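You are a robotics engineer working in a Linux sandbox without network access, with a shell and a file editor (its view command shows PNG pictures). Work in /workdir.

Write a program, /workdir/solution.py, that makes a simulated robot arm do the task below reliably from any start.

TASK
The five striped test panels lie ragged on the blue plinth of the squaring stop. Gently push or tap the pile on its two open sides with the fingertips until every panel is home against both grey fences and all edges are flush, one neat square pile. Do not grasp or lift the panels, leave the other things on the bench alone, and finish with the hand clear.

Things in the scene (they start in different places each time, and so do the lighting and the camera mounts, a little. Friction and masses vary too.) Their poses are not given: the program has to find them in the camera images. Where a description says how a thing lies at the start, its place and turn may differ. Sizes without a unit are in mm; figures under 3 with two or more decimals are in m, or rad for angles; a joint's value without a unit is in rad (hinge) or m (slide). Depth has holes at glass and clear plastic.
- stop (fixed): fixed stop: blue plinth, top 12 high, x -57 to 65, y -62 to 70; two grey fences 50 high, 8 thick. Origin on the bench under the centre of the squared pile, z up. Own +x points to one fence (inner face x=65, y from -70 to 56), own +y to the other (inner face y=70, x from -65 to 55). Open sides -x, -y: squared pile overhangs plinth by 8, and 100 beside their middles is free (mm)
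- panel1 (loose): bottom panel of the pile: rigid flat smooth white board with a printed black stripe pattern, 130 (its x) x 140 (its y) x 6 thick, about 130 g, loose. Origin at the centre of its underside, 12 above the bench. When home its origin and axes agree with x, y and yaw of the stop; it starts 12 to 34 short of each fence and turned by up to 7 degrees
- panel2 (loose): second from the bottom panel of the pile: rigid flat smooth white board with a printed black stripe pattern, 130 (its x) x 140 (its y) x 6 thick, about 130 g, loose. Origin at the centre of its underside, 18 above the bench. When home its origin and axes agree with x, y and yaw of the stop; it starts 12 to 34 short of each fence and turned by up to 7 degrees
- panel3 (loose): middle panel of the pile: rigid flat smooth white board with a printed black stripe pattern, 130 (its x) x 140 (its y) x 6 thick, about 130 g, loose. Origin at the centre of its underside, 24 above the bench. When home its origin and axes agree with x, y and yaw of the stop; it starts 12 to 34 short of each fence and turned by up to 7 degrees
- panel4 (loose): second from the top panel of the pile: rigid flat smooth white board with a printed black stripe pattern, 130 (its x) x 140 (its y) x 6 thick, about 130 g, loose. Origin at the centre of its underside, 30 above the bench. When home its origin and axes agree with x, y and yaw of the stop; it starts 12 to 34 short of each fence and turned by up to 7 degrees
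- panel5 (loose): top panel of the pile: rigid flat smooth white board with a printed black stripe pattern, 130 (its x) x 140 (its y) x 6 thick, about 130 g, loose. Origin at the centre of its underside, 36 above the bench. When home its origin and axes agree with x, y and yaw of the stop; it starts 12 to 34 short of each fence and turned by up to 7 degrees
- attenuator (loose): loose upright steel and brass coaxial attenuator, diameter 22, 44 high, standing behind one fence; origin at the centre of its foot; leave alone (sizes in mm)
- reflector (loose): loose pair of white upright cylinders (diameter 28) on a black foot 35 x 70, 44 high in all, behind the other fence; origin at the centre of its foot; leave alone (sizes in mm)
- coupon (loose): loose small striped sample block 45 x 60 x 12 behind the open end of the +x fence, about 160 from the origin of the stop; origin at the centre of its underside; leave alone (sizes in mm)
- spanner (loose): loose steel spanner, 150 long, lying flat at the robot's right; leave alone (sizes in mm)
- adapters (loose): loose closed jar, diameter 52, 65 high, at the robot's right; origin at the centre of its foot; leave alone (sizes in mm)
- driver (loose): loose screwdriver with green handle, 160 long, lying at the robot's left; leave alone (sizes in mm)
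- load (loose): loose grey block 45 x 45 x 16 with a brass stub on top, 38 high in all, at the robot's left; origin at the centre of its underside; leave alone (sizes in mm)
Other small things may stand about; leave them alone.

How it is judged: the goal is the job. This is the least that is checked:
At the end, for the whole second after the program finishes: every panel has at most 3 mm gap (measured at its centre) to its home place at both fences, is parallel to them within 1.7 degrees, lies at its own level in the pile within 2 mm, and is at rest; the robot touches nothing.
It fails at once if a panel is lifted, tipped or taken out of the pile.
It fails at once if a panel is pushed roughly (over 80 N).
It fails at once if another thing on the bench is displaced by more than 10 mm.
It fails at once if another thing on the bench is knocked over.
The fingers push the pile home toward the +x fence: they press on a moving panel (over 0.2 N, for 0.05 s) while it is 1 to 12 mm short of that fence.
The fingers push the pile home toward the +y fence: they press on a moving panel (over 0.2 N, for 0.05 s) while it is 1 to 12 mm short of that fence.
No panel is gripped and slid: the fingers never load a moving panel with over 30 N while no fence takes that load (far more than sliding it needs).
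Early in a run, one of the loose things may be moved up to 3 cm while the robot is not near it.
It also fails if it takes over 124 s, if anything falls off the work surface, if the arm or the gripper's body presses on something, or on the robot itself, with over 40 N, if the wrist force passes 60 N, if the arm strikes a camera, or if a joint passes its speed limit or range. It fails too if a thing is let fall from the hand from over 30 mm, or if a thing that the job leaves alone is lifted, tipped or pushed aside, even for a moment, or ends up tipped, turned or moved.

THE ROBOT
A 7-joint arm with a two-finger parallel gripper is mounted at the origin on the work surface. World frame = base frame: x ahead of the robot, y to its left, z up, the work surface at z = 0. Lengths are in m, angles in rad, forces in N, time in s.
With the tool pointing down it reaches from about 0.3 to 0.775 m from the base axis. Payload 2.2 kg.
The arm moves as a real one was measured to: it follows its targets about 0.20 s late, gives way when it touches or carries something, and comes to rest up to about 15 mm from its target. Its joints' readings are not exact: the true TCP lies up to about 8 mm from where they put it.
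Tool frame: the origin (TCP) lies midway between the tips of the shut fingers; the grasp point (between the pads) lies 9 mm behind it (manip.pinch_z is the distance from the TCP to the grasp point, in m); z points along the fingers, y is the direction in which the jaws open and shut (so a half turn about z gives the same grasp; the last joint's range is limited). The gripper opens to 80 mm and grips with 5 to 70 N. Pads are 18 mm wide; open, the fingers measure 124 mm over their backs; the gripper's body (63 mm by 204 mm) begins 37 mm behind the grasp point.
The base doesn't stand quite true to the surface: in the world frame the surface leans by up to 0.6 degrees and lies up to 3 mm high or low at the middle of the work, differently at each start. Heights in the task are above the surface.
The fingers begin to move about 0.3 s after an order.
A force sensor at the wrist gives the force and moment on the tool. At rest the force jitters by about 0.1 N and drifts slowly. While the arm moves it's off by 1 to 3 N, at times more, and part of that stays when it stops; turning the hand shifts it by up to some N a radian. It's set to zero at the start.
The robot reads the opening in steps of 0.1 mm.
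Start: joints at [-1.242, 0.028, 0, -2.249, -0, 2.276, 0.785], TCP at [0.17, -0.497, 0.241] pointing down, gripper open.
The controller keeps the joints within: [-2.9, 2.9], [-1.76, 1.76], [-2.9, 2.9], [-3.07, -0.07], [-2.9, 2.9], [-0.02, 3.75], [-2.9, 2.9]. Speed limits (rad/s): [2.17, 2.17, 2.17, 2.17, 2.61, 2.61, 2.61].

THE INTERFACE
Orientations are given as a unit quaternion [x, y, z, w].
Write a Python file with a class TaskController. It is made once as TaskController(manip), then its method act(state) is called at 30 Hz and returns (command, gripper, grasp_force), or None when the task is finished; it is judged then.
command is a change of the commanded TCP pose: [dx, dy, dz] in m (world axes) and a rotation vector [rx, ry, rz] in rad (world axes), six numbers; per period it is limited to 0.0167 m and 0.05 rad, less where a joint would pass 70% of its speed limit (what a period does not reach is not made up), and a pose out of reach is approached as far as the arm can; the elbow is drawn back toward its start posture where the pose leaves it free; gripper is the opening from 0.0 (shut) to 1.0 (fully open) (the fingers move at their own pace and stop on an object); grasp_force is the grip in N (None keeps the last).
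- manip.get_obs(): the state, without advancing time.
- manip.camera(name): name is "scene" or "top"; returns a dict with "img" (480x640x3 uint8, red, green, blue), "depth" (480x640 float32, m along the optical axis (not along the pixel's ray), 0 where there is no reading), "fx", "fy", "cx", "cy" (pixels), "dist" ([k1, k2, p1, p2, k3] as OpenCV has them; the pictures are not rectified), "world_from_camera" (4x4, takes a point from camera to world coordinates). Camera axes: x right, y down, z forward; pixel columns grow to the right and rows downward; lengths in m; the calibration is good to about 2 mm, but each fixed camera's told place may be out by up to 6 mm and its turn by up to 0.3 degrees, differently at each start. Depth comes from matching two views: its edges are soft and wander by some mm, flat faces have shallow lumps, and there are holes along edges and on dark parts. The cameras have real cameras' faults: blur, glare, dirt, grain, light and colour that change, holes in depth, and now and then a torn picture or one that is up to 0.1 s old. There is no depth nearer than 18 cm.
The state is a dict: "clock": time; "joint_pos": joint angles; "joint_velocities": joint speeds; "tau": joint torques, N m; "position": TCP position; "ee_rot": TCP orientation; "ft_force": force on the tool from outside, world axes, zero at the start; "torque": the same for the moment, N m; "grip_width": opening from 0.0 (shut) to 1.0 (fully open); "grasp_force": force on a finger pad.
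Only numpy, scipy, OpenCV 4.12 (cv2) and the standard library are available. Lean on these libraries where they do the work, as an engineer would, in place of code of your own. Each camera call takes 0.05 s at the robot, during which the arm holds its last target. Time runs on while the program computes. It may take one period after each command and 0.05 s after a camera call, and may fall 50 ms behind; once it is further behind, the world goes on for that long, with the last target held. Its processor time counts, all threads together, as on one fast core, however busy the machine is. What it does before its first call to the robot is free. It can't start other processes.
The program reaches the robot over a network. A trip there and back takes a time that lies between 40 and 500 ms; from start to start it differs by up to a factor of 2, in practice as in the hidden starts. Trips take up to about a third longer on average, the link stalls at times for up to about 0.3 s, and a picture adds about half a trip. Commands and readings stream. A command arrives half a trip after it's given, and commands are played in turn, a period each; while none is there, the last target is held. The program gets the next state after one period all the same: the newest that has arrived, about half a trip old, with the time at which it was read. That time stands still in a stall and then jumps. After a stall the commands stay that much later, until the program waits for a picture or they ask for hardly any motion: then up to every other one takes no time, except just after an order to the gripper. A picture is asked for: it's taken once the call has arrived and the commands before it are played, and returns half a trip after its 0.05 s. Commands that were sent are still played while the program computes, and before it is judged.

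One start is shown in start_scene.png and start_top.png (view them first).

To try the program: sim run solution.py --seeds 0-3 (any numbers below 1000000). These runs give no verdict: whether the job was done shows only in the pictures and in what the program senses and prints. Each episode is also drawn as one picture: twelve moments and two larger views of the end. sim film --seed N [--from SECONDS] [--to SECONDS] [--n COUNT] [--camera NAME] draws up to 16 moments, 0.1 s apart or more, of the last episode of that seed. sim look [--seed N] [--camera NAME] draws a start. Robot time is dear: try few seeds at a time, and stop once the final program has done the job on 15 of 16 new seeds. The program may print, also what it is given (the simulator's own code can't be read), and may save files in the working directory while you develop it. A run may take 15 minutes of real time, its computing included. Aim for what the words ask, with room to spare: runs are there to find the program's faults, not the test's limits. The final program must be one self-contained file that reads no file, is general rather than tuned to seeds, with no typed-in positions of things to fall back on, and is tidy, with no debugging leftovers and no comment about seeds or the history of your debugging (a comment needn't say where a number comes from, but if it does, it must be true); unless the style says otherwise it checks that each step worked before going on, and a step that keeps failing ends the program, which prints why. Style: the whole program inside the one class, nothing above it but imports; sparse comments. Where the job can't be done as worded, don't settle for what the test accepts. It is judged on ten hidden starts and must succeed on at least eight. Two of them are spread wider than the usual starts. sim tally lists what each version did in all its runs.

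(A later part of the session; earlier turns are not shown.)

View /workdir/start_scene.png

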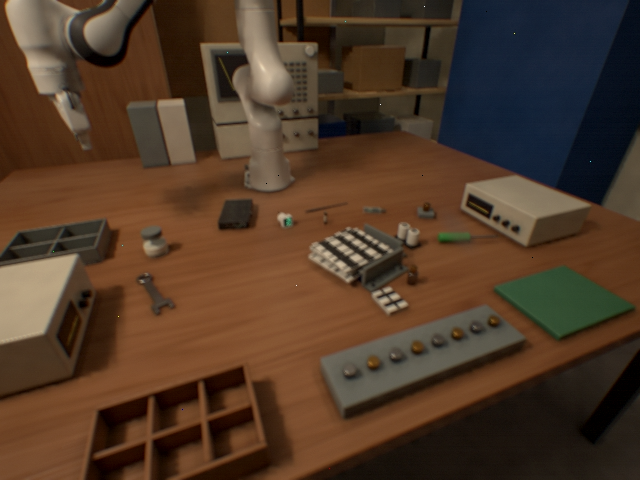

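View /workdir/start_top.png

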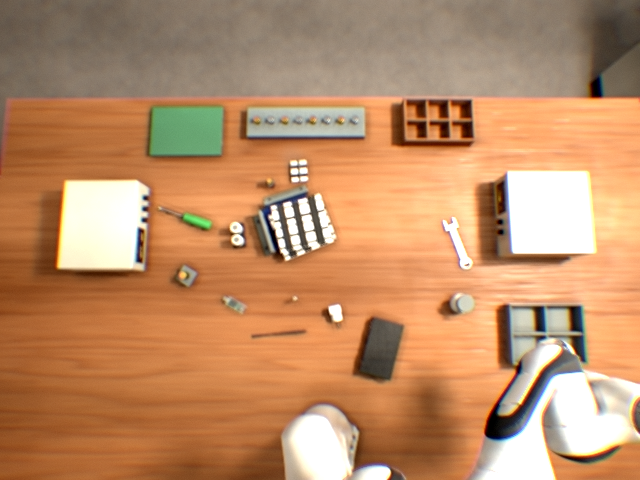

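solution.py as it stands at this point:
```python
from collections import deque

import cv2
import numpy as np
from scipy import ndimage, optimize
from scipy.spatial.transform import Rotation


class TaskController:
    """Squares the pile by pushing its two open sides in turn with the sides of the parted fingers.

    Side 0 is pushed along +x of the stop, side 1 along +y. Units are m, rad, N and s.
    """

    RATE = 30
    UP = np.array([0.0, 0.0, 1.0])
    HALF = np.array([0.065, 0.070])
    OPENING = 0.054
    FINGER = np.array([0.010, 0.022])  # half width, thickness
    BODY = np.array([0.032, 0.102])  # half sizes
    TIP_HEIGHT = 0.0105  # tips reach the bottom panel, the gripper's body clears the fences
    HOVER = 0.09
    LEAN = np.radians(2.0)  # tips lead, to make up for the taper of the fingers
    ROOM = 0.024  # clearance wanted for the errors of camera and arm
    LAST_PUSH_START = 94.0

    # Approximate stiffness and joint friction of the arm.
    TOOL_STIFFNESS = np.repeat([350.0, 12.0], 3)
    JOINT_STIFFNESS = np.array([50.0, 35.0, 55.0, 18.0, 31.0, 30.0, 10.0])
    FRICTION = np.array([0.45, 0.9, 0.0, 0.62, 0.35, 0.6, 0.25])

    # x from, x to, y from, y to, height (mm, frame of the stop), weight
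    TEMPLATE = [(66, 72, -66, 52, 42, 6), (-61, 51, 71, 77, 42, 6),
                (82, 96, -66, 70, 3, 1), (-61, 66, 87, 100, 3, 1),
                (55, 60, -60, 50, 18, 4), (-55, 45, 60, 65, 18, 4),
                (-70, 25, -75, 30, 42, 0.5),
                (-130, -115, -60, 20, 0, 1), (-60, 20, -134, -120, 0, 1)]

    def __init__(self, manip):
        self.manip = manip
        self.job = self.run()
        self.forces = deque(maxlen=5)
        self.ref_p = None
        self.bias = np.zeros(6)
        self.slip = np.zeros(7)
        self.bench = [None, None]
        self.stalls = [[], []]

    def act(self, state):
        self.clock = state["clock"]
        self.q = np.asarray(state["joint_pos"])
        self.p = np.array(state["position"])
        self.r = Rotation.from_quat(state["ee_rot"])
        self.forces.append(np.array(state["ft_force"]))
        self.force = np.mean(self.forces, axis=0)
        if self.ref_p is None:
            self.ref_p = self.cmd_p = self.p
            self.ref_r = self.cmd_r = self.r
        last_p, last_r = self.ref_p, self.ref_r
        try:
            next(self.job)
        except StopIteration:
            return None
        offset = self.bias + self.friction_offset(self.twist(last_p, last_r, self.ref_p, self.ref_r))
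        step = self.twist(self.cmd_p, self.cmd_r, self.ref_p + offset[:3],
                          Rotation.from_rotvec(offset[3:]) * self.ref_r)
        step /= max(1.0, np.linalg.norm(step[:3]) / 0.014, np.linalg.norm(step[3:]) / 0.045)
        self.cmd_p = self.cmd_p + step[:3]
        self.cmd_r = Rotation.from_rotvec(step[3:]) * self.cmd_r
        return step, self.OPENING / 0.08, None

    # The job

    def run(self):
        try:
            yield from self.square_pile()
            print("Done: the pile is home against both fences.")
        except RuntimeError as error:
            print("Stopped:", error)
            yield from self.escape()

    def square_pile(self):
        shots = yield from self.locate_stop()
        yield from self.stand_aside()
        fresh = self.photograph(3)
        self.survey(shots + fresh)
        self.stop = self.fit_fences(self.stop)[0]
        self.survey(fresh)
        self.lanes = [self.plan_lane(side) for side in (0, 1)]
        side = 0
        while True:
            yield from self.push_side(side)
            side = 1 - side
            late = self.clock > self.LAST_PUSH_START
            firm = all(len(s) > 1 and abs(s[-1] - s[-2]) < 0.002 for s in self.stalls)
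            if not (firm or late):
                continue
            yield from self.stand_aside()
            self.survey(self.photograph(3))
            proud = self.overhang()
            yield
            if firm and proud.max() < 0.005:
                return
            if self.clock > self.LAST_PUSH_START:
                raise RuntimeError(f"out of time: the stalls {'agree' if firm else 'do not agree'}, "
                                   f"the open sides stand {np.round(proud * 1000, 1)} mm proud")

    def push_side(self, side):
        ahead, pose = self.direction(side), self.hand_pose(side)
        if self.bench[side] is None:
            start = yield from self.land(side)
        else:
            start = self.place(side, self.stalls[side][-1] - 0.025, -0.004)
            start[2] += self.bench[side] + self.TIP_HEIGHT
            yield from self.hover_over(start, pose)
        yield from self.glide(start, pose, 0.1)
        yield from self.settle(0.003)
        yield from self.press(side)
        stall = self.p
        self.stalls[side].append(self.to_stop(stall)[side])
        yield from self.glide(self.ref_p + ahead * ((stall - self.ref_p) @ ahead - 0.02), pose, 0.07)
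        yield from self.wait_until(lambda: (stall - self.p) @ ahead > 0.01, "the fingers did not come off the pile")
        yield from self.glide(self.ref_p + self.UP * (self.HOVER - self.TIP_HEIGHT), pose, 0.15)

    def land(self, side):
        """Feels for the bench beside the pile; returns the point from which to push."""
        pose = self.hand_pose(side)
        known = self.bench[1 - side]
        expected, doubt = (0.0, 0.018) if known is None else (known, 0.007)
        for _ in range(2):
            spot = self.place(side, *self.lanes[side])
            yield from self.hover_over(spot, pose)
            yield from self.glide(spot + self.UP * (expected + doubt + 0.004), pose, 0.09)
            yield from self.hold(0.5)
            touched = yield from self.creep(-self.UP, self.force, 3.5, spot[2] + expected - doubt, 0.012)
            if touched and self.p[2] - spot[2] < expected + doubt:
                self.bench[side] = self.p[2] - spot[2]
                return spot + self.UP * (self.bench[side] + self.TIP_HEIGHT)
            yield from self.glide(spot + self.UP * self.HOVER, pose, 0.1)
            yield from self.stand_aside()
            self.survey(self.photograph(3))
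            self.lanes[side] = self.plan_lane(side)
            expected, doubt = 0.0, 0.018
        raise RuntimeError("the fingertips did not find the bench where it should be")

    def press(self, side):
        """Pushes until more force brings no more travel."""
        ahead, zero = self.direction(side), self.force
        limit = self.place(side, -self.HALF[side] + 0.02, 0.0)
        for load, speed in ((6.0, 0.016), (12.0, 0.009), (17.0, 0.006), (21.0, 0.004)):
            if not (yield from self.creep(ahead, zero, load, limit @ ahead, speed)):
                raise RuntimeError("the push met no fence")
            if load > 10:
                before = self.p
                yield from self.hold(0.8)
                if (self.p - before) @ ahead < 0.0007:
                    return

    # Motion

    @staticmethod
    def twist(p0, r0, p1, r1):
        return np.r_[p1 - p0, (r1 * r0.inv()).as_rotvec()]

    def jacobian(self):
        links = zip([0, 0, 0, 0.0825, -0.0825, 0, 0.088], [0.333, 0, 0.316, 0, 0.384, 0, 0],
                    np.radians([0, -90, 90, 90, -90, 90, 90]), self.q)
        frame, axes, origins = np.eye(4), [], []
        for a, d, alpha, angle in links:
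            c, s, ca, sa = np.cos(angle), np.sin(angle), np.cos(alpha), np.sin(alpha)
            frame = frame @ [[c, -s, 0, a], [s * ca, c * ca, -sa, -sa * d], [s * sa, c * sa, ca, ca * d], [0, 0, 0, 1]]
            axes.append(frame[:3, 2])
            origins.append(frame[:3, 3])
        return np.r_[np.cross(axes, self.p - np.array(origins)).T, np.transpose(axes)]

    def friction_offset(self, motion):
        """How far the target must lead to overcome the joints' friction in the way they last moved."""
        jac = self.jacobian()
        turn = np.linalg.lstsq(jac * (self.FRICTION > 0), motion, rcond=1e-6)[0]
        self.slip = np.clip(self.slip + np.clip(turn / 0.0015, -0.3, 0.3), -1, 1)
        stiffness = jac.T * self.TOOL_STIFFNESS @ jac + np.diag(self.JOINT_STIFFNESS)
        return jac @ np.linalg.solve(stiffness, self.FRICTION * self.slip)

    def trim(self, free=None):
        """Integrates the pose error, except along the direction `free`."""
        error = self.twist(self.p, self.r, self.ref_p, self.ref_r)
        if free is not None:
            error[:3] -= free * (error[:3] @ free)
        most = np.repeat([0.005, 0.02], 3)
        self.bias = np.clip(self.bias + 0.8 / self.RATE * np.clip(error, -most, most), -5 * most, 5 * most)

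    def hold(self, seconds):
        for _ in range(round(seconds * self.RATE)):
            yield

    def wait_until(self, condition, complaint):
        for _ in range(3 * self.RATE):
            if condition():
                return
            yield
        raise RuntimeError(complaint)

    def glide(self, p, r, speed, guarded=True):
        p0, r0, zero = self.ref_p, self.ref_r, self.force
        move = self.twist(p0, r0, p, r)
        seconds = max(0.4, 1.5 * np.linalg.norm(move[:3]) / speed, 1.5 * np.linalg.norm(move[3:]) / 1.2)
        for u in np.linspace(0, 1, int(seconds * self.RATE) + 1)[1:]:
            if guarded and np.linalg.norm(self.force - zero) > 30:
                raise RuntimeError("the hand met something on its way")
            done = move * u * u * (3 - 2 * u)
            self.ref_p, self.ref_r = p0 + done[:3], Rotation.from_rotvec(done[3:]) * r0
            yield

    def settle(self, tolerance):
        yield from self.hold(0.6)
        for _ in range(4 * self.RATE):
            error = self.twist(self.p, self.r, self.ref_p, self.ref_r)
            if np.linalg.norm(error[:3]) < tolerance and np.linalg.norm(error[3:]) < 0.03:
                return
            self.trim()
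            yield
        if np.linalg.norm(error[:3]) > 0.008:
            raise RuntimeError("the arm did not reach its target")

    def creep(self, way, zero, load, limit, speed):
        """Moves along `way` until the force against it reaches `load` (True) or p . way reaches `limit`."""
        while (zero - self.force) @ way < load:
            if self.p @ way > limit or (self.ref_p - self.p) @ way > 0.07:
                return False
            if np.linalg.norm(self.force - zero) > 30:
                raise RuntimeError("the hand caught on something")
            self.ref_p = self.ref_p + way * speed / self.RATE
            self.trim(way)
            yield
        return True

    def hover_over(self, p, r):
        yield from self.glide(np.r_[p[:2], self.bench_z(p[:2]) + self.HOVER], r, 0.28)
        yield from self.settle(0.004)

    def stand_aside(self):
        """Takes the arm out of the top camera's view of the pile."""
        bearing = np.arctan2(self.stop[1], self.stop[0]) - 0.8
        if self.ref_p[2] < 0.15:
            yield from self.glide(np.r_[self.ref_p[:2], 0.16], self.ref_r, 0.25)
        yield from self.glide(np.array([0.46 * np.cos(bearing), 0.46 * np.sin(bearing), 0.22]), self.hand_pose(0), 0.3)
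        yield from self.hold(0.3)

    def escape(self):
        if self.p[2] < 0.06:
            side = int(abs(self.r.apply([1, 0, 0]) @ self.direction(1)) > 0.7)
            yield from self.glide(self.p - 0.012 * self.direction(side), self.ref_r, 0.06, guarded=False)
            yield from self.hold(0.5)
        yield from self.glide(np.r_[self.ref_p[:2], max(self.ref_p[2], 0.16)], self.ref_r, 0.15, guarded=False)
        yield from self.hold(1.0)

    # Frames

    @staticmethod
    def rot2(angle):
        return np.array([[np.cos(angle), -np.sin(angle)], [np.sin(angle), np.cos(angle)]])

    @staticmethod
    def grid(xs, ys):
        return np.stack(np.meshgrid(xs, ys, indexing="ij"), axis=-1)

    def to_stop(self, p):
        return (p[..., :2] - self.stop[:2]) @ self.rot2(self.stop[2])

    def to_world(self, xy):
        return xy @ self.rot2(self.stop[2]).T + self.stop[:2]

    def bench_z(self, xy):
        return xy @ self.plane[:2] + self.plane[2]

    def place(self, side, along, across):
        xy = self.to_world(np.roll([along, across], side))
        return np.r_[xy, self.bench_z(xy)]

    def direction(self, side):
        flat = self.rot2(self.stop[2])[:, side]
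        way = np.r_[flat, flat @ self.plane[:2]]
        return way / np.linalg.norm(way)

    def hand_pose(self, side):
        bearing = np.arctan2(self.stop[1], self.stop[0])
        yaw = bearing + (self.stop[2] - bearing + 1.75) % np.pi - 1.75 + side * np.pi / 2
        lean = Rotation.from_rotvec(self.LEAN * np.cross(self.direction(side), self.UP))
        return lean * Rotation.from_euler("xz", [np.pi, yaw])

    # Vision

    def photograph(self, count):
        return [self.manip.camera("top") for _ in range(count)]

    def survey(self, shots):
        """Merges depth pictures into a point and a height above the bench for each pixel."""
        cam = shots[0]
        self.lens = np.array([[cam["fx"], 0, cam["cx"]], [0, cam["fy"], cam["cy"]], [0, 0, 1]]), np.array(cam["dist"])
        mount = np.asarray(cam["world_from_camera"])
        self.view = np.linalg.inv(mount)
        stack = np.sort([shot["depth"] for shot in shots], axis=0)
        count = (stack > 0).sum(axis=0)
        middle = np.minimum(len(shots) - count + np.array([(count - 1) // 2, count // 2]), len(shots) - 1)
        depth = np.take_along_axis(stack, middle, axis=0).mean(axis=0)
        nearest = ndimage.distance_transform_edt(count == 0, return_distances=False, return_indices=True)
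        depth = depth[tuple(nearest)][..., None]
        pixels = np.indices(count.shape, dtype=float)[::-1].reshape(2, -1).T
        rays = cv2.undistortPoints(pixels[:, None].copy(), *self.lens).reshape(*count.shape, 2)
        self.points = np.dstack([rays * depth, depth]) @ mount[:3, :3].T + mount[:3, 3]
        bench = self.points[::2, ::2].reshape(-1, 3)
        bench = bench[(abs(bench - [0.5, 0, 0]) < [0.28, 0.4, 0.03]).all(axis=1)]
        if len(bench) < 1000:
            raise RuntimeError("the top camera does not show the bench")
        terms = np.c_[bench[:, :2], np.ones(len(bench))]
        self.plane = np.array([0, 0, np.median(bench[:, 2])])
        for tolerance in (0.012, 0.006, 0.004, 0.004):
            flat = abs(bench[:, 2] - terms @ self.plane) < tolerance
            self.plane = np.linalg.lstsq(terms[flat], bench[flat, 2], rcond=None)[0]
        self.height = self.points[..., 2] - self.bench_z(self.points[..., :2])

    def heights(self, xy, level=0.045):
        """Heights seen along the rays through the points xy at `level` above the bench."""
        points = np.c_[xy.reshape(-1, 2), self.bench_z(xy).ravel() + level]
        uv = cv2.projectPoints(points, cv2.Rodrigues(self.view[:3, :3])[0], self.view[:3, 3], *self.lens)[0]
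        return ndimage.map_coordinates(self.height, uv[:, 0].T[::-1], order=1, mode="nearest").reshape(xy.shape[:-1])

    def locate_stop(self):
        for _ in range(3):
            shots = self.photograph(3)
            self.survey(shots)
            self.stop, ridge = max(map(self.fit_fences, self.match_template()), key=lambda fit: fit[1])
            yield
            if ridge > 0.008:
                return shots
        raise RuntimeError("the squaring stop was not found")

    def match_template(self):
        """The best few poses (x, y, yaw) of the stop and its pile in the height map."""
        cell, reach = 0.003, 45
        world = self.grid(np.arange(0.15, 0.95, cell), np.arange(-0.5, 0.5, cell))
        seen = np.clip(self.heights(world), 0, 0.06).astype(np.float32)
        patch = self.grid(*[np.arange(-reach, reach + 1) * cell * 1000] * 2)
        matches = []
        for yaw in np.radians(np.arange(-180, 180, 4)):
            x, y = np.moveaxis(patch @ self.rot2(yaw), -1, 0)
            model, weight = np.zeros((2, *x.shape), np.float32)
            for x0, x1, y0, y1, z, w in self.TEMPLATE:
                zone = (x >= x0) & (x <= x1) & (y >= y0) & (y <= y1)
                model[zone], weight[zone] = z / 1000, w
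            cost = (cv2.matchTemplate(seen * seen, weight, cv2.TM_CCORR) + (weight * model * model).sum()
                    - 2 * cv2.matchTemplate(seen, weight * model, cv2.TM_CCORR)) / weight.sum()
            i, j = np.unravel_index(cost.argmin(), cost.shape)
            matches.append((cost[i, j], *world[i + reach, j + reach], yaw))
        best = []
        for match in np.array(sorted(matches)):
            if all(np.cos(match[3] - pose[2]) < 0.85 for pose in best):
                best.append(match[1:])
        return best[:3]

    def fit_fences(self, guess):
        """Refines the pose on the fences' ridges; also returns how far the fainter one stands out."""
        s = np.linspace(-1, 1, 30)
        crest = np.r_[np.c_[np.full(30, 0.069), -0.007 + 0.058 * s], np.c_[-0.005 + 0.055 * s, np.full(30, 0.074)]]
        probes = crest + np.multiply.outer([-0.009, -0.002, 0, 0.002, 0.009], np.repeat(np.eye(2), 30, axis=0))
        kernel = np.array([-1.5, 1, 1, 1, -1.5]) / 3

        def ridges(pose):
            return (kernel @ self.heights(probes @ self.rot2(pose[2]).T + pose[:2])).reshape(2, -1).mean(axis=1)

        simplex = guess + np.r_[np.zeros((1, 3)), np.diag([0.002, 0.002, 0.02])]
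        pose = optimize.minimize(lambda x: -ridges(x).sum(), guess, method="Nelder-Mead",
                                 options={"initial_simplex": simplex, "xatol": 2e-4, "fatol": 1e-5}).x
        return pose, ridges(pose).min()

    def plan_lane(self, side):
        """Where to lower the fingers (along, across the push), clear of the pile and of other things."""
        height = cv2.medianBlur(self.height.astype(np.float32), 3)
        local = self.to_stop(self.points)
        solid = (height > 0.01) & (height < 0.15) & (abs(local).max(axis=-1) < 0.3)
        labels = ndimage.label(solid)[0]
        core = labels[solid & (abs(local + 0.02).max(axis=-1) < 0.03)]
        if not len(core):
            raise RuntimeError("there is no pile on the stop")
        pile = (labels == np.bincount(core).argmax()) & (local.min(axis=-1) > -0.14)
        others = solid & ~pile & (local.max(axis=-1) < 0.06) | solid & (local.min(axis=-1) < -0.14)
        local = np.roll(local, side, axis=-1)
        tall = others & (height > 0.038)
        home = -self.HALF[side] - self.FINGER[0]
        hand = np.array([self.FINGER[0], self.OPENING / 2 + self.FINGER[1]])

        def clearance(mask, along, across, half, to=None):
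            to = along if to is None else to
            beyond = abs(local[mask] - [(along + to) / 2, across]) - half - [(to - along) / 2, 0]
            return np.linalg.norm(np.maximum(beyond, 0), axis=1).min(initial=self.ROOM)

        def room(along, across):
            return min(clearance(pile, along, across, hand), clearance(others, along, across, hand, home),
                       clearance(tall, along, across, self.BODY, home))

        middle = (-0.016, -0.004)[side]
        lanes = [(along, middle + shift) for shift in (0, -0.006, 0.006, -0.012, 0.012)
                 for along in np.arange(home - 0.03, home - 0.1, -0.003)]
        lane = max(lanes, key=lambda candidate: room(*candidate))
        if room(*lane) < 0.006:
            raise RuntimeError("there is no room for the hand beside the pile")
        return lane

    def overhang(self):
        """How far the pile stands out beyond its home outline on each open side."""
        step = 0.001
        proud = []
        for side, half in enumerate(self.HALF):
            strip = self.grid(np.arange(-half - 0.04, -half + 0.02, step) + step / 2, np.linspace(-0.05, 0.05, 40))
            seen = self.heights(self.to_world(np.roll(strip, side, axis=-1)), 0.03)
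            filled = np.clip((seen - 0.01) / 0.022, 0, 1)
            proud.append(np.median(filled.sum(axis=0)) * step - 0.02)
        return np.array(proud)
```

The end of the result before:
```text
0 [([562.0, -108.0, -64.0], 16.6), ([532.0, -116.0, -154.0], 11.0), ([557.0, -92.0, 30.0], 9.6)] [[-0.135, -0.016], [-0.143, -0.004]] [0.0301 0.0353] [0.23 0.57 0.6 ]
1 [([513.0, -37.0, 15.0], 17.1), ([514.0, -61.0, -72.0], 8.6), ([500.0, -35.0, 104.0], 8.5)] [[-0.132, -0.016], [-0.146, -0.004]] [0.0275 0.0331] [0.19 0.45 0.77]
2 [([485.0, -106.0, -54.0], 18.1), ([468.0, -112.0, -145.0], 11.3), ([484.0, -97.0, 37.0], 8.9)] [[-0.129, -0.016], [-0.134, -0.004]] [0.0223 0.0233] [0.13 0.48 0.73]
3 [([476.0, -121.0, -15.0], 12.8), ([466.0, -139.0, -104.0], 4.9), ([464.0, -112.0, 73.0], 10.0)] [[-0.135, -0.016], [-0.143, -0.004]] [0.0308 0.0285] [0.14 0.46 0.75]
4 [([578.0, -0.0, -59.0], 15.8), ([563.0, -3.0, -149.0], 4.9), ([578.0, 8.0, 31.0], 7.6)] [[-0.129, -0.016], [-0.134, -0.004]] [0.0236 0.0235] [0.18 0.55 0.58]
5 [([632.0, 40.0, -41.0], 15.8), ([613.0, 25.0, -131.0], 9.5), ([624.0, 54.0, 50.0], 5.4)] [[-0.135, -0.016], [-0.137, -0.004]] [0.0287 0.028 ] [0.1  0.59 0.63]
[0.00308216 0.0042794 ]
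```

```bash
cd /workdir; python3 - <<'E'
s=open('solution.py').read()
s=s.replace('''            self.stop, ridge = max(map(self.fit_fences, self.match_template()), key=lambda fit: fit[1])
''','''            fits = [(*self.fit_fences(match[1:]), match[0]) for match in self.match_template()]
            self.stop, ridge, _ = max(fits, key=lambda fit: fit[1] - 3 * fit[2])
''')
s=s.replace('''The best few poses (x, y, yaw) of the stop''','''The best few matches (misfit, x, y, yaw) of the stop''')
s=s.replace("matches.append((cost[i, j], *","matches.append((np.sqrt(abs(cost[i, j])), *")
s=s.replace('''pose[2]) < 0.85 for pose in best):
                best.append(match[1:])''','''kept[3]) < 0.85 for kept in best):
                best.append(match)''')
open('solution.py','w').write(s)
E
cat > wrap.txt <<'E'

import pickle
Base=TaskController
class Logged(Base):
    def __init__(s,m):
        super().__init__(m); s.log=[]; s.shots=[]
    def tag(s):
        g=s.job; n=[]
        while g is not None and hasattr(g,'gi_code'): n.append(g.gi_code.co_name); g=g.gi_yieldfrom
        return '/'.join(n[-2:])
    def photograph(s,n):
        r=super().photograph(n); s.shots.append(r); return r
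    def overhang(s):
        r=super().overhang(); print('proud',(r*1e3).round(1)); return r
    def press(s,side):
        z=s.force; i0=len(s.log); t0=s.clock
        yield from super().press(side)
        L=s.log[i0:]; a=s.direction(side); P=np.array([l[2] for l in L]); F=np.array([(z-l[7])@a for l in L]); x=P@a
        h=(P[:,2]-s.bench_z(P[:,:2])-s.bench[side])*1e3; near=x>x[-1]-.025; k=np.argmax(F>1.5)
        print('side',side,'t %.1f-%.1f'%(t0,s.clock),'off %.1f'%((s.to_stop(s.p)[side]+s.HALF[side]+.0095)*1e3),'free %.1f slide %.1f'%((x[k]-x[0])*1e3,(x[-1]-x[k])*1e3),
          'F %.1f Fslide %.1f'%(F.max(),F[x<x[-1]-.003].max()),'h %.1f..%.1f near %.1f..%.1f'%(h.min(),h.max(),h[near].min(),h[near].max()),'dz_load %.1f'%np.ptp(h[F>5]),
          'rot',np.degrees([L[-1][5]@np.cross(a,s.UP),L[-1][5][2]]).round(1),'bench %.1f'%(s.bench[side]*1e3))
    def act(s,st):
        r=super().act(st)
        s.log.append((s.tag(),s.clock,s.p,s.ref_p,s.cmd_p,(s.r*s.ref_r.inv()).as_rotvec(),s.bias.copy(),s.force,st['torque'],s.q))
        if r is None:
            print('stop',(s.stop*[1e3,1e3,57.3]).round(1),'lanes',np.round(s.lanes,3).tolist())
            pickle.dump(dict(log=s.log,shots=s.shots,stop=s.stop,plane=s.plane),open('/workdir/data/r_%d.pkl'%(s.stop[0]*1e4),'wb'))
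        return r
TaskController=Logged
E
cat > taper.txt <<'E'
class Taper(Logged):
    LEAN=0.
    def square_pile(s):
        yield from s.locate_stop()
        s.lanes=[s.plan_lane(k) for k in (0,1)]
        yield from s.push_side(0); yield from s.push_side(1)
        a=s.direction(1)
        for h,lean in [(.034,0),(.022,0),(.0105,0),(.0105,-3),(.0105,2),(.0105,4),(.0105,7)]:
            if s.clock>112: break
            s.LEAN=np.radians(lean); R=s.hand_pose(1)
            p=s.place(1,s.stalls[1][0]-.018,-.004); p[2]+=s.bench[1]+h
            yield from s.glide(p,R,.1); yield from s.settle(.002); z=s.force
            yield from s.creep(a,z,7,9,.012); yield from s.hold(.8)
            ax=s.r.apply([0,0,1.])
            print('h %.1f lean %.2f pos %.2f F %.1f'%((s.p[2]-s.bench_z(s.p[:2])-s.bench[1])*1e3,np.degrees(ax@a),s.to_stop(s.p)[1]*1e3,(z-s.force)@a))
            yield from s.glide(p,R,.07); yield from s.hold(.3)
        yield from s.escape()
TaskController=Taper
E
cat solution.py wrap.txt > dev.py; cat dev.py taper.txt > dev2.py; sim run dev.py --seeds 3; sim run dev2.py --seeds 4
```

```text
seed 3: ran (30.64 s, 1.59 s of it while the program computed)
  peaks (forces smoothed over 0.04 s; joint_speed as a share of its limit): {'wrist_N': 1.52, 'joint_speed': 0.38}
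  printed:
    Stopped: the fingertips did not find the bench where it should be
    stop [ 475.7 -122.4  -14.6] lanes [[-0.132, -0.016], [-0.14, -0.004]]
seed 3 drawn, picture: /workdir/pics/film_8_3.png
1 run
seed 4: ran (30.52 s, 1.36 s of it while the program computed)
  peaks (forces smoothed over 0.04 s; joint_speed as a share of its limit): {'wrist_N': 1.64, 'joint_speed': 0.29}
  printed:
    Stopped: the fingertips did not find the bench where it should be
    stop [ 5.776e+02 -4.000e-01 -5.870e+01] lanes [[-0.126, -0.016], [-0.134, -0.004]]
seed 4 drawn, picture: /workdir/pics/film_9_4.png
1 run
```

```bash
cd /workdir; sed -i 's/3.5, spot\[2\] + expected - doubt, 0.012/3.5, doubt - expected - spot[2], 0.012/' solution.py; cat solution.py wrap.txt > dev.py; cat dev.py taper.txt > dev2.py; sim run dev.py --seeds 3; sim run dev2.py --seeds 4
```

```text
seed 3: ran (70.24 s, 1.1 s of it while the program computed)
  peaks (forces smoothed over 0.04 s; joint_speed as a share of its limit): {'wrist_N': 17.28, 'joint_speed': 0.54}
  printed:
    side 0 t 15.6-22.9 off 4.6 free 34.0 slide 29.3 F 15.1 Fslide 10.6 h 9.8..12.2 near 10.0..10.2 dz_load 0.2 rot [-0.9  0.3] bench -1.2
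    side 1 t 33.1-40.2 off 3.4 free 35.0 slide 29.6 F 14.6 Fslide 3.2 h 9.3..11.5 near 10.4..10.7 dz_load 0.1 rot [-0.5  0.1] bench -0.2
    side 0 t 46.6-50.4 off 4.6 free 23.0 slide 0.3 F 13.3 Fslide 0.3 h 10.6..12.0 near 10.6..12.0 dz_load 0.1 rot [-1.3  0.1] bench -1.2
    side 1 t 57.6-62.2 off 3.4 free 23.7 slide 0.5 F 14.1 Fslide 0.4 h 9.6..10.7 near 9.6..10.7 dz_load 0.1 rot [-0.6  0.2] bench -0.2
    proud [2.9 3.9]
    Done: the pile is home against both fences.
    stop [ 475.7 -122.4  -14.6] lanes [[-0.135, -0.016], [-0.14, -0.004]]
seed 3 drawn, picture: /workdir/pics/film_10_3.png
1 run
seed 4: ran (96.3 s, 0.92 s of it while the program computed)
  peaks (forces smoothed over 0.04 s; joint_speed as a share of its limit): {'wrist_N': 16.9, 'joint_speed': 0.54}
  printed:
    side 0 t 13.1-19.5 off -1.6 free 37.8 slide 15.3 F 15.2 Fslide 3.4 h 9.2..12.1 near 11.3..11.6 dz_load 0.1 rot [-0.6  0.6] bench 9.7
    side 1 t 29.7-36.3 off 4.4 free 34.5 slide 22.4 F 15.7 Fslide 3.8 h 9.5..11.5 near 10.6..10.8 dz_load 0.2 rot [-1.4  0.1] bench 9.2
    h 35.3 lean -0.44 pos -72.63 F 11.4
    h 22.4 lean -0.69 pos -73.64 F 11.1
    h 10.5 lean -0.58 pos -74.94 F 11.9
    h 10.5 lean -3.86 pos -76.60 F 11.4
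    h 11.6 lean 1.42 pos -74.01 F 11.8
    h 11.2 lean 3.30 pos -73.76 F 11.1
    h 10.4 lean 6.30 pos -73.30 F 13.0
    Done: the pile is home against both fences.
    stop [ 5.776e+02 -4.000e-01 -5.870e+01] lanes [[-0.129, -0.016], [-0.134, -0.004]]
seed 4 drawn, picture: /workdir/pics/film_11_4.png
1 run
```

```bash
cd /workdir; python3 - <<'E'
s=open('solution.py').read()
s=s.replace('''    LEAN = np.radians(2.0)  # tips lead, to make up for the taper of the fingers
''','''    LEANS = np.radians([2.0, 4.5])  # the tapered fingers lead with their tips, less and more in turn
''')
s=s.replace('''        lean = Rotation.from_rotvec(self.LEAN * np.cross(self.direction(side), self.UP))
        return lean * Rotation''','''        lean = self.LEANS[len(self.stalls[side]) % 2] * np.cross(self.direction(side), self.UP)
        return Rotation.from_rotvec(lean) * Rotation''')
open('solution.py','w').write(s)
import pickle,numpy as np
d=pickle.load(open('data/r_4757.pkl','rb')) if __import__('os').path.exists('data/r_4757.pkl') else pickle.load(open('data/r_4756.pkl','rb'))
y=d['stop'][2]; M=np.array([[np.cos(y),-np.sin(y),0],[np.sin(y),np.cos(y),0],[0,0,1]])
last=None
for i,l in enumerate(d['log']):
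    if (18.5<l[1]<26 and i%5==0) or l[0]!=last: print('%-28s %.1f'%l[:2],((l[2]-np.r_[d['stop'][:2],0])@M*1e3).round(1),(l[7]@M).round(1),np.round(l[8][2],2))
    last=l[0]
E
cat > probe.txt <<'E'
class Probe(Logged):
    def stand_aside(s):
        if len(s.stalls[1])<2: yield from super().stand_aside(); return
        side=SIDE; a=s.direction(side); s.LEANS=np.radians([12,12]); R=s.hand_pose(side)
        for k,h in enumerate((.034,.028,.022,.016,.009)):
            if s.clock>114: break
            p=s.place(side,s.stalls[side][-1]-.013,-.004); p[2]+=s.bench[side]+h
            if k==0: yield from s.hover_over(p,R)
            yield from s.glide(p,R,.1); yield from s.settle(.002); z=s.force; i0=len(s.log)
            yield from s.creep(a,z,10,9,.008); yield from s.hold(.5)
            L=s.log[i0:]; x=np.array([s.to_stop(l[2])[side] for l in L])*1e3; F=np.array([(z-l[7])@a for l in L])
            print('h %.1f end %.2f'%((s.p[2]-s.bench_z(s.p[:2])-s.bench[side])*1e3,x[-1]),'left at 1,2,4,8 N:',[round(float(x[-1]-x[np.where(F<f)[0][-1]]),2) for f in (1,2,4,8)])
            yield from s.glide(p,R,.08); yield from s.hold(.2)
        raise RuntimeError('probe over')
TaskController=Probe
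E
cat solution.py wrap.txt > dev.py; (cat dev.py probe.txt; echo SIDE=0) > dev2.py; sim run dev2.py --seeds 5;  (cat dev.py probe.txt; echo SIDE=1) > dev2.py; sim run dev2.py --seeds 0
```

View /workdir/pics/film_10_3.png

```text
square_pile/locate_stop      0.0 [-202.2 -439.4  240.4] [0. 0. 0.] -0.0
stand_aside/glide            2.0 [-202.2 -439.4  240.4] [-0. -0. -0.] -0.0
stand_aside/hold             3.2 [-181.6 -381.3  224.9] [-1.  -0.6 -0.5] -0.0
hover_over/glide             3.5 [-171.3 -343.6  218.8] [-1.1 -0.2 -0.4] 0.01
settle/hold                  7.5 [-144.1  -83.   122.4] [-0.9  0.3 -0.1] -0.0
hover_over/settle            8.1 [-141.8  -16.8   85.9] [-1.3  0.1 -0.3] -0.01
land/glide                   9.3 [-138.1  -15.4   87.2] [-1.3 -0.1 -0.4] -0.01
land/hold                    10.4 [-132.7  -19.1   62.8] [-1.9 -0.5 -0.6] 0.0
land/creep                   10.9 [-132.6  -17.    25.5] [-1.3  0.  -0.5] -0.0
push_side/glide              13.7 [-136.8  -14.3   -2.1] [-2.5 -0.1  3.1] 0.08
settle/hold                  14.1 [-136.6  -14.3   -2.1] [-5.7  0.3  9.3] 0.17
push_side/settle             14.7 [-131.8  -17.1    8.2] [-1.2 -0.5 -0.4] 0.0
press/creep                  15.6 [-133.2  -17.5   10.1] [-1.  -0.3 -0.5] -0.0
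press/creep                  18.6 [-99.6 -16.5   8.2] [-2.4 -0.5  0.5] -0.08
press/creep                  18.8 [-97.9 -16.9   8.2] [-3.2 -0.4  0.2] -0.06
press/creep                  19.0 [-95.7 -17.2   8.3] [-3.1 -0.5  0.5] -0.07
press/creep                  19.1 [-93.1 -17.1   8.3] [-3.2 -0.5  0.2] -0.02
press/creep                  19.3 [-90.4 -16.8   8.4] [-3.1 -0.6  0.3] -0.02
press/creep                  19.5 [-87.8 -16.6   8.4] [-3.2 -0.6  0.4] -0.01
press/creep                  19.6 [-85.1 -16.5   8.4] [-2.8 -0.3  0.1] -0.01
press/creep                  19.8 [-83.2 -16.4   8.4] [-3.7 -0.2  1.4] -0.05
press/creep                  19.9 [-83.1 -16.4   8.3] [-6.  -0.1  3.9] -0.09
press/creep                  20.1 [-82.4 -16.3   8.5] [-6.5  0.1  2.9] -0.07
press/creep                  20.3 [-80.3 -16.2   8.5] [-6.2 -0.1  1.3] -0.08
press/creep                  20.4 [-78.5 -16.2   8.5] [-7.  -0.1  1.7] -0.11
press/creep                  20.6 [-77.8 -16.4   8.6] [-7.7  0.   2.5] -0.1
press/creep                  20.8 [-76.2 -16.5   8.6] [-8.1 -0.3  1.9] -0.05
press/creep                  20.9 [-76.  -16.5   8.6] [-11.1   0.1   6.8] -0.08
press/creep                  21.1 [-74.8 -16.5   8.6] [-11.1   0.2   5.6] 0.01
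press/creep                  21.3 [-72.9 -16.4   8.7] [-9.9  0.3  3.2] 0.03
press/creep                  21.5 [-71.6 -16.3   8.7] [-10.1   0.3   3.2] 0.04
press/creep                  21.6 [-70.3 -16.2   8.7] [-10.1   0.3   3.3] 0.04
press/creep                  21.8 [-70.1 -16.2   8.6] [-11.8   0.3   5.7] 0.04
press/creep                  21.9 [-70.1 -16.2   8.7] [-12.5   0.3   6. ] 0.04
press/hold                   22.1 [-70.1 -16.2   8.7] [-13.2   0.4   6.1] 0.06
press/hold                   22.2 [-70.  -16.2   8.7] [-13.7   0.4   5.9] 0.08
press/hold                   22.5 [-69.9 -16.2   8.7] [-14.3   0.5   6. ] 0.1
press/hold                   22.6 [-69.9 -16.2   8.7] [-15.4   0.6   7.3] 0.12
press/hold                   22.8 [-69.9 -16.2   8.7] [-16.2   0.5   7.9] 0.13
push_side/glide              22.9 [-69.9 -16.2   8.7] [-16.2   0.5   7.9] 0.13
push_side/glide              22.9 [-69.9 -16.2   8.7] [-16.2   0.5   7.9] 0.13
push_side/glide              23.1 [-69.9 -16.2   8.7] [-16.3   0.5   7.9] 0.13
push_side/glide              23.3 [-69.9 -16.2   8.7] [-16.1   0.5   7.7] 0.13
push_side/glide              23.5 [-69.9 -16.2   8.7] [-15.6   0.5   7.1] 0.13
push_side/glide              23.6 [-69.9 -16.2   8.7] [-10.5   0.4   1.4] 0.16
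push_side/glide              23.8 [-70.  -16.2   8.9] [-4.5  0.7 -3. ] 0.09
push_side/wait_until         23.9 [-70.6 -16.3   9.1] [-1.8  0.8 -0.7] 0.01
push_side/wait_until         24.1 [-77.4 -16.    8. ] [-0.7  0.4 -0.4] 0.0
push_side/glide              24.2 [-80.1 -15.9   7.8] [-0.9  0.4 -0.5] -0.0
push_side/glide              24.3 [-86.3 -15.6   7.6] [-1.1  0.2 -0.5] -0.0
push_side/glide              24.4 [-90.2 -15.4   8. ] [-1.4  0.1 -0.4] 0.0
push_side/glide              24.6 [-91.1 -15.4   9.2] [-1.1 -0.1 -0.2] 0.01
push_side/glide              24.8 [-89.7 -15.5  12.3] [-0.7 -0.3 -0.6] -0.0
hover_over/glide             25.0 [-87.6 -16.   22.5] [-1.1  0.1 -0.7] 0.0
hover_over/glide             25.1 [-85.  -16.   42.2] [-0.9  0.9 -0.9] -0.0
hover_over/glide             25.3 [-83.1 -15.8  63.9] [-0.6  0.6 -1.2] -0.0
hover_over/glide             25.5 [-84.1 -16.   87.8] [-0.5  0.1  1. ] -0.01
hover_over/glide             25.6 [-84.9 -16.5  90.9] [-1.  -0.   0.3] -0.02
hover_over/glide             25.8 [-84.4 -22.8  89.5] [-0.9  0.1  0.2] -0.0
hover_over/glide             26.0 [-79.  -33.8  90. ] [-0.9 -0.3 -0.5] -0.01
settle/hold                  26.9 [ -22.8 -116.4   92.6] [-1.  -1.  -0.6] 0.0
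hover_over/settle            27.5 [  -3.8 -139.6   90.6] [-1.4 -1.5 -0.6] 0.02
land/glide                   28.8 [  -3.8 -139.3   90.4] [-1.5 -1.7 -0.5] 0.01
land/hold                    30.1 [  -7.5 -138.5   42.3] [-1.5 -1.5  0.2] 0.02
land/creep                   30.6 [  -6.7 -138.6   10.8] [-1.2 -2.1 -0.8] 0.01
push_side/glide              32.1 [-4.800e+00 -1.396e+02 -1.000e-01] [-3.7 -0.9  3.7] 0.07
settle/hold                  32.5 [  -4.8 -139.6   -0.2] [-5.6 -0.4  7.2] 0.07
press/creep                  33.1 [  -1.4 -140.8    9.2] [-1.5 -1.9 -0. ] 0.01
press/hold                   39.4 [ -5.4 -76.2  10.6] [ -3.8 -14.    0.1] 0.55
push_side/glide              40.2 [ -5.4 -76.1  10.6] [ -4.2 -16.4   0.2] 0.63
push_side/wait_until         41.3 [ -3.2 -77.2  10.9] [-2.3 -3.   0. ] 0.01
push_side/glide              41.5 [ -0.1 -87.5  12. ] [-1.8 -2.2 -0.4] 0.02
hover_over/glide             42.3 [  2.8 -98.7  25.4] [-2.  -1.3 -0.8] 0.01
settle/hold                  44.2 [-71.9 -20.5  88.2] [-1.6 -0.3 -0.7] -0.0
push_side/glide              44.8 [-92.3  -4.   90.1] [-0.8 -0.2 -0.1] -0.0
settle/hold                  46.0 [-94.6  -3.8  50.7] [-1.5 -0.2  0.4] -0.01
press/creep                  46.6 [-93.2  -4.2   9.1] [-1.1 -0.2 -0.6] -0.0
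press/hold                   49.6 [-70.   -4.3   9.4] [-13.2  -1.1  11.2] 0.52
push_side/glide              50.4 [-69.9  -4.3   9.4] [-14.4  -1.3   9.7] 0.56
push_side/wait_until         51.2 [-70.1  -4.2   9.5] [-3.8 -0.4 -1.4] 0.05
push_side/glide              51.6 [-81.6  -3.9   6.7] [-0.6  0.4 -0.5] -0.0
hover_over/glide             52.4 [-83.1  -3.7  25.1] [-1.4  0.  -0.9] 0.0
settle/hold                  54.3 [-18.6 -84.   91. ] [-1.5 -1.  -0. ] 0.01
hover_over/settle            54.9 [ 1.000e-01 -1.015e+02  8.940e+01] [-1.4 -1.2 -0.4] 0.02
push_side/glide              55.9 [  -0.3 -101.4   88.7] [-1.7 -1.7 -0.2] 0.01
settle/hold                  57.0 [  -5.8 -100.4   47.9] [-1.4 -1.7  0.1] 0.01
press/creep                  57.6 [  -5.6 -100.3    9.7] [-1.4 -1.6 -0.7] 0.01
press/hold                   61.4 [ -3.7 -76.2  10.7] [ -1.4 -13.6  -0.7] 0.5
push_side/glide              62.2 [ -3.7 -76.1  10.7] [ -1.4 -15.7  -0.8] 0.56
push_side/wait_until         63.3 [ -4.1 -77.2  10.8] [-1.5 -3.4 -0.3] 0.02
push_side/glide              63.6 [ -4.3 -88.   11.5] [-1.6 -1.   0.1] 0.01
stand_aside/glide            64.3 [ -1.4 -98.1  25.7] [-0.6 -1.6 -1.8] 0.01
stand_aside/hold             66.6 [-128.6 -277.7  206.7] [-0.8  0.1 -0.9] 0.0
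run/square_pile              67.0 [-164.7 -318.7  216.5] [-0.6 -0.1  0.5] -0.01
run                          68.6 [-172.  -327.4  219.3] [-0.5 -0.2  0.5] -0.0
seed 5: ran (110.41 s, 0.78 s of it while the program computed)
  peaks (forces smoothed over 0.04 s; joint_speed as a share of its limit): {'wrist_N': 16.8, 'joint_speed': 0.58}
  printed:
    side 0 t 14.3-21.3 off 2.3 free 33.0 slide 29.0 F 14.2 Fslide 9.3 h 8.5..11.9 near 10.7..10.8 dz_load 0.1 rot [-0.8  0.2] bench 5.7
    side 1 t 31.1-38.0 off 3.0 free 38.8 slide 20.4 F 14.6 Fslide 5.9 h 9.3..10.8 near 10.5..10.6 dz_load 0.1 rot [-0.9  0.2] bench 5.3
    side 0 t 45.6-49.9 off 2.5 free 22.1 slide 2.0 F 14.2 Fslide 0.7 h 7.9..11.5 near 7.9..11.5 dz_load 0.3 rot [-1.1  0.3] bench 5.7
    side 1 t 56.1-60.7 off 3.9 free 26.4 slide 1.3 F 14.6 Fslide 0.3 h 8.0..11.3 near 8.9..11.3 dz_load 0.1 rot [-1.4  0.3] bench 5.3
    h 38.5 end -70.47 left at 1,2,4,8 N: [1.86, 1.62, 1.01, 0.33]
    h 29.5 end -72.10 left at 1,2,4,8 N: [1.11, 0.77, 0.52, 0.24]
    h 22.2 end -71.59 left at 1,2,4,8 N: [1.13, 0.95, 0.56, 0.21]
    h 16.6 end -71.00 left at 1,2,4,8 N: [2.46, 2.23, 1.88, 0.22]
    h 9.2 end -72.31 left at 1,2,4,8 N: [1.28, 1.08, 0.71, 0.26]
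    Stopped: probe over
    stop [631.9  39.6 -41.2] lanes [[-0.135, -0.016], [-0.137, -0.004]]
seed 5 drawn, picture: /workdir/pics/film_12_5.png
1 run
seed 0: ran (108.63 s, 1.14 s of it while the program computed)
  peaks (forces smoothed over 0.04 s; joint_speed as a share of its limit): {'wrist_N': 17.22, 'joint_speed': 0.61}
  printed:
    side 0 t 15.3-22.3 off 0.0 free 39.5 slide 21.1 F 14.8 Fslide 7.2 h 8.8..11.8 near 11.1..11.2 dz_load 0.1 rot [-0.6  0.6] bench 3.7
    side 1 t 33.3-40.5 off -2.9 free 30.4 slide 28.0 F 15.2 Fslide 6.8 h 10.4..11.5 near 10.5..10.7 dz_load 0.1 rot [-0.9  0.2] bench 3.6
    side 0 t 48.9-53.5 off 0.8 free 21.9 slide 2.7 F 14.6 Fslide 0.9 h 10.8..11.9 near 10.8..11.9 dz_load 0.3 rot [-0.9  1. ] bench 3.7
    side 1 t 60.7-65.2 off -1.3 free 26.8 slide 1.2 F 14.6 Fslide 0.5 h 9.4..11.4 near 10.4..11.3 dz_load 0.1 rot [-1.4  0.5] bench 3.6
    h 35.1 end -80.56 left at 1,2,4,8 N: [1.19, 1.02, 0.73, 0.25]
    h 27.9 end -80.14 left at 1,2,4,8 N: [0.85, 0.72, 0.54, 0.27]
    h 21.5 end -80.03 left at 1,2,4,8 N: [1.24, 0.29, 0.16, 0.08]
    h 15.4 end -79.89 left at 1,2,4,8 N: [0.73, 0.3, 0.13, 0.02]
    h 8.0 end -79.78 left at 1,2,4,8 N: [1.13, 0.9, 0.72, 0.09]
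    Stopped: probe over
    stop [ 561.9 -108.4  -63.4] lanes [[-0.135, -0.016], [-0.143, -0.004]]
seed 0 drawn, picture: /workdir/pics/film_13_0.png
1 run
```

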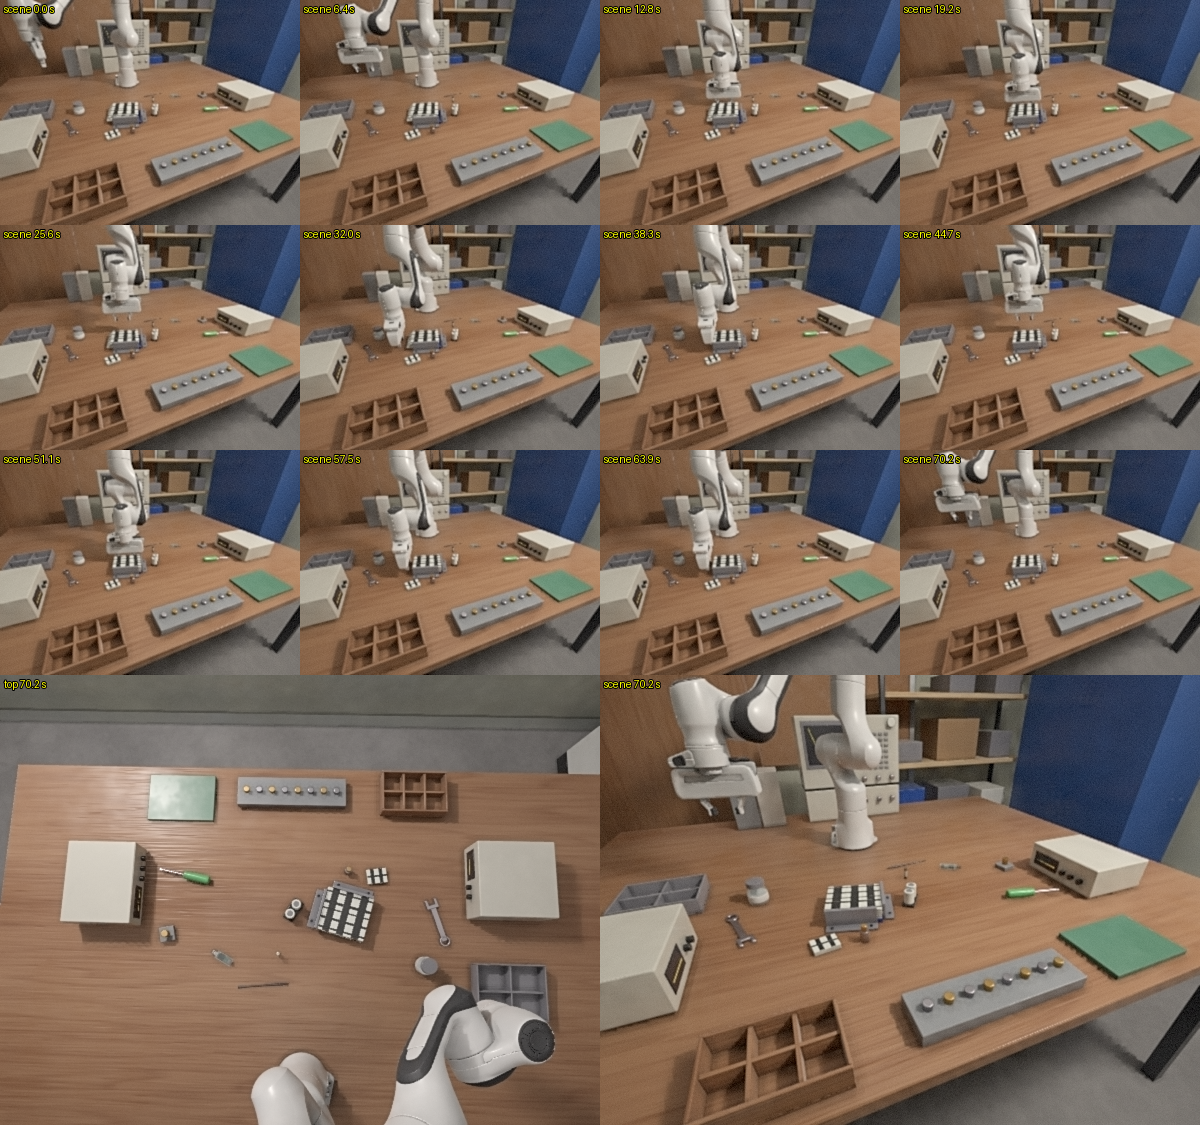

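```bash
cd /workdir; cat > an.py <<'E'
import pickle,glob,numpy as np
from solution import TaskController as T
for f in sorted(glob.glob('data/r_*.pkl')):
    d=pickle.load(open(f,'rb')); L=d['log']; c=T(None); c.stop=d['stop']; c.plane=d['plane']; k=0
    for i in range(1,len(L)):
        if L[i-1][0]=='press/hold' and L[i][0]=='push_side/glide':
            j=i-1
            while L[j][0].startswith('press'): j-=1
            a=c.direction(k%2); k+=1; c.q=L[i][9]; c.p=L[i][2]; J=c.jacobian()
            C=J@np.linalg.solve(J.T*c.TOOL_STIFFNESS@J+np.diag(c.JOINT_STIFFNESS),J.T)
            M=np.array([a,np.cross(c.UP,a),c.UP]); Fp=np.linalg.solve(C[:3,:3],a); F=L[j][7]-L[i][7]
            print(f,k,'obs',(M@F).round(1),'pred',(M@Fp/(Fp@a)*(F@a)).round(1),'C',(M@C[:3,:3]@a*1e3).round(2),np.degrees(M@C[3:,:3]@a).round(3))
E
python3 an.py
```

```text
data/r_4757.pkl 1 obs [15.1 -0.8 -8.4] pred [15.1  0.  -5.9] C [ 2.11 -0.01  0.55] [-0.005 -0.184  0.003]
data/r_4757.pkl 2 obs [14.5 -2.7 -0.4] pred [14.5  0.4  1. ] C [ 2.18 -0.02 -0.08] [ 0.023 -0.063  0.091]
data/r_4757.pkl 3 obs [ 13.3   1.1 -10.2] pred [13.3 -0.  -5.2] C [2.11 0.   0.55] [-0.001 -0.185  0.001]
data/r_4757.pkl 4 obs [14.2  0.1  0.1] pred [14.2  0.4  1. ] C [ 2.18 -0.02 -0.09] [ 0.022 -0.064  0.091]
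data/r_5619.pkl 1 obs [14.6  0.1 -4.9] pred [14.6  1.7 -3.4] C [ 2.15 -0.12  0.3 ] [ 0.052 -0.095 -0.074]
data/r_5619.pkl 2 obs [15.2 -4.  -6.6] pred [15.2 -1.6 -4.4] C [2.08 0.11 0.43] [-0.06  -0.127  0.06 ]
data/r_5619.pkl 3 obs [14.6  2.5 -4.2] pred [14.6  1.8 -3.3] C [ 2.15 -0.14  0.3 ] [ 0.046 -0.094 -0.072]
data/r_5619.pkl 4 obs [14.6 -1.1 -5.9] pred [14.6 -1.6 -4.2] C [2.08 0.11 0.43] [-0.056 -0.125  0.059]
data/r_5776.pkl 1 obs [15.4  2.7 -4.7] pred [15.4  1.6 -2.8] C [ 2.19 -0.11  0.24] [ 0.048 -0.085 -0.078]
data/r_5776.pkl 2 obs [15.8 -1.4 -6.3] pred [15.8 -1.6 -5. ] C [2.05 0.12 0.45] [-0.059 -0.145  0.05 ]
data/r_6319.pkl 1 obs [14.1  1.9 -5.2] pred [14.1  2.2 -3.8] C [ 2.11 -0.21  0.38] [ 0.057 -0.12  -0.059]
data/r_6319.pkl 2 obs [14.6 -3.3 -4.9] pred [14.6 -2.3 -3.6] C [2.13 0.21 0.39] [-0.057 -0.119  0.06 ]
data/r_6319.pkl 3 obs [14.4  3.5 -5.8] pred [14.4  2.4 -3.8] C [ 2.11 -0.23  0.38] [ 0.053 -0.118 -0.058]
data/r_6319.pkl 4 obs [14.7 -2.7 -4.7] pred [14.7 -2.4 -3.7] C [2.12 0.22 0.4 ] [-0.053 -0.118  0.058]
```

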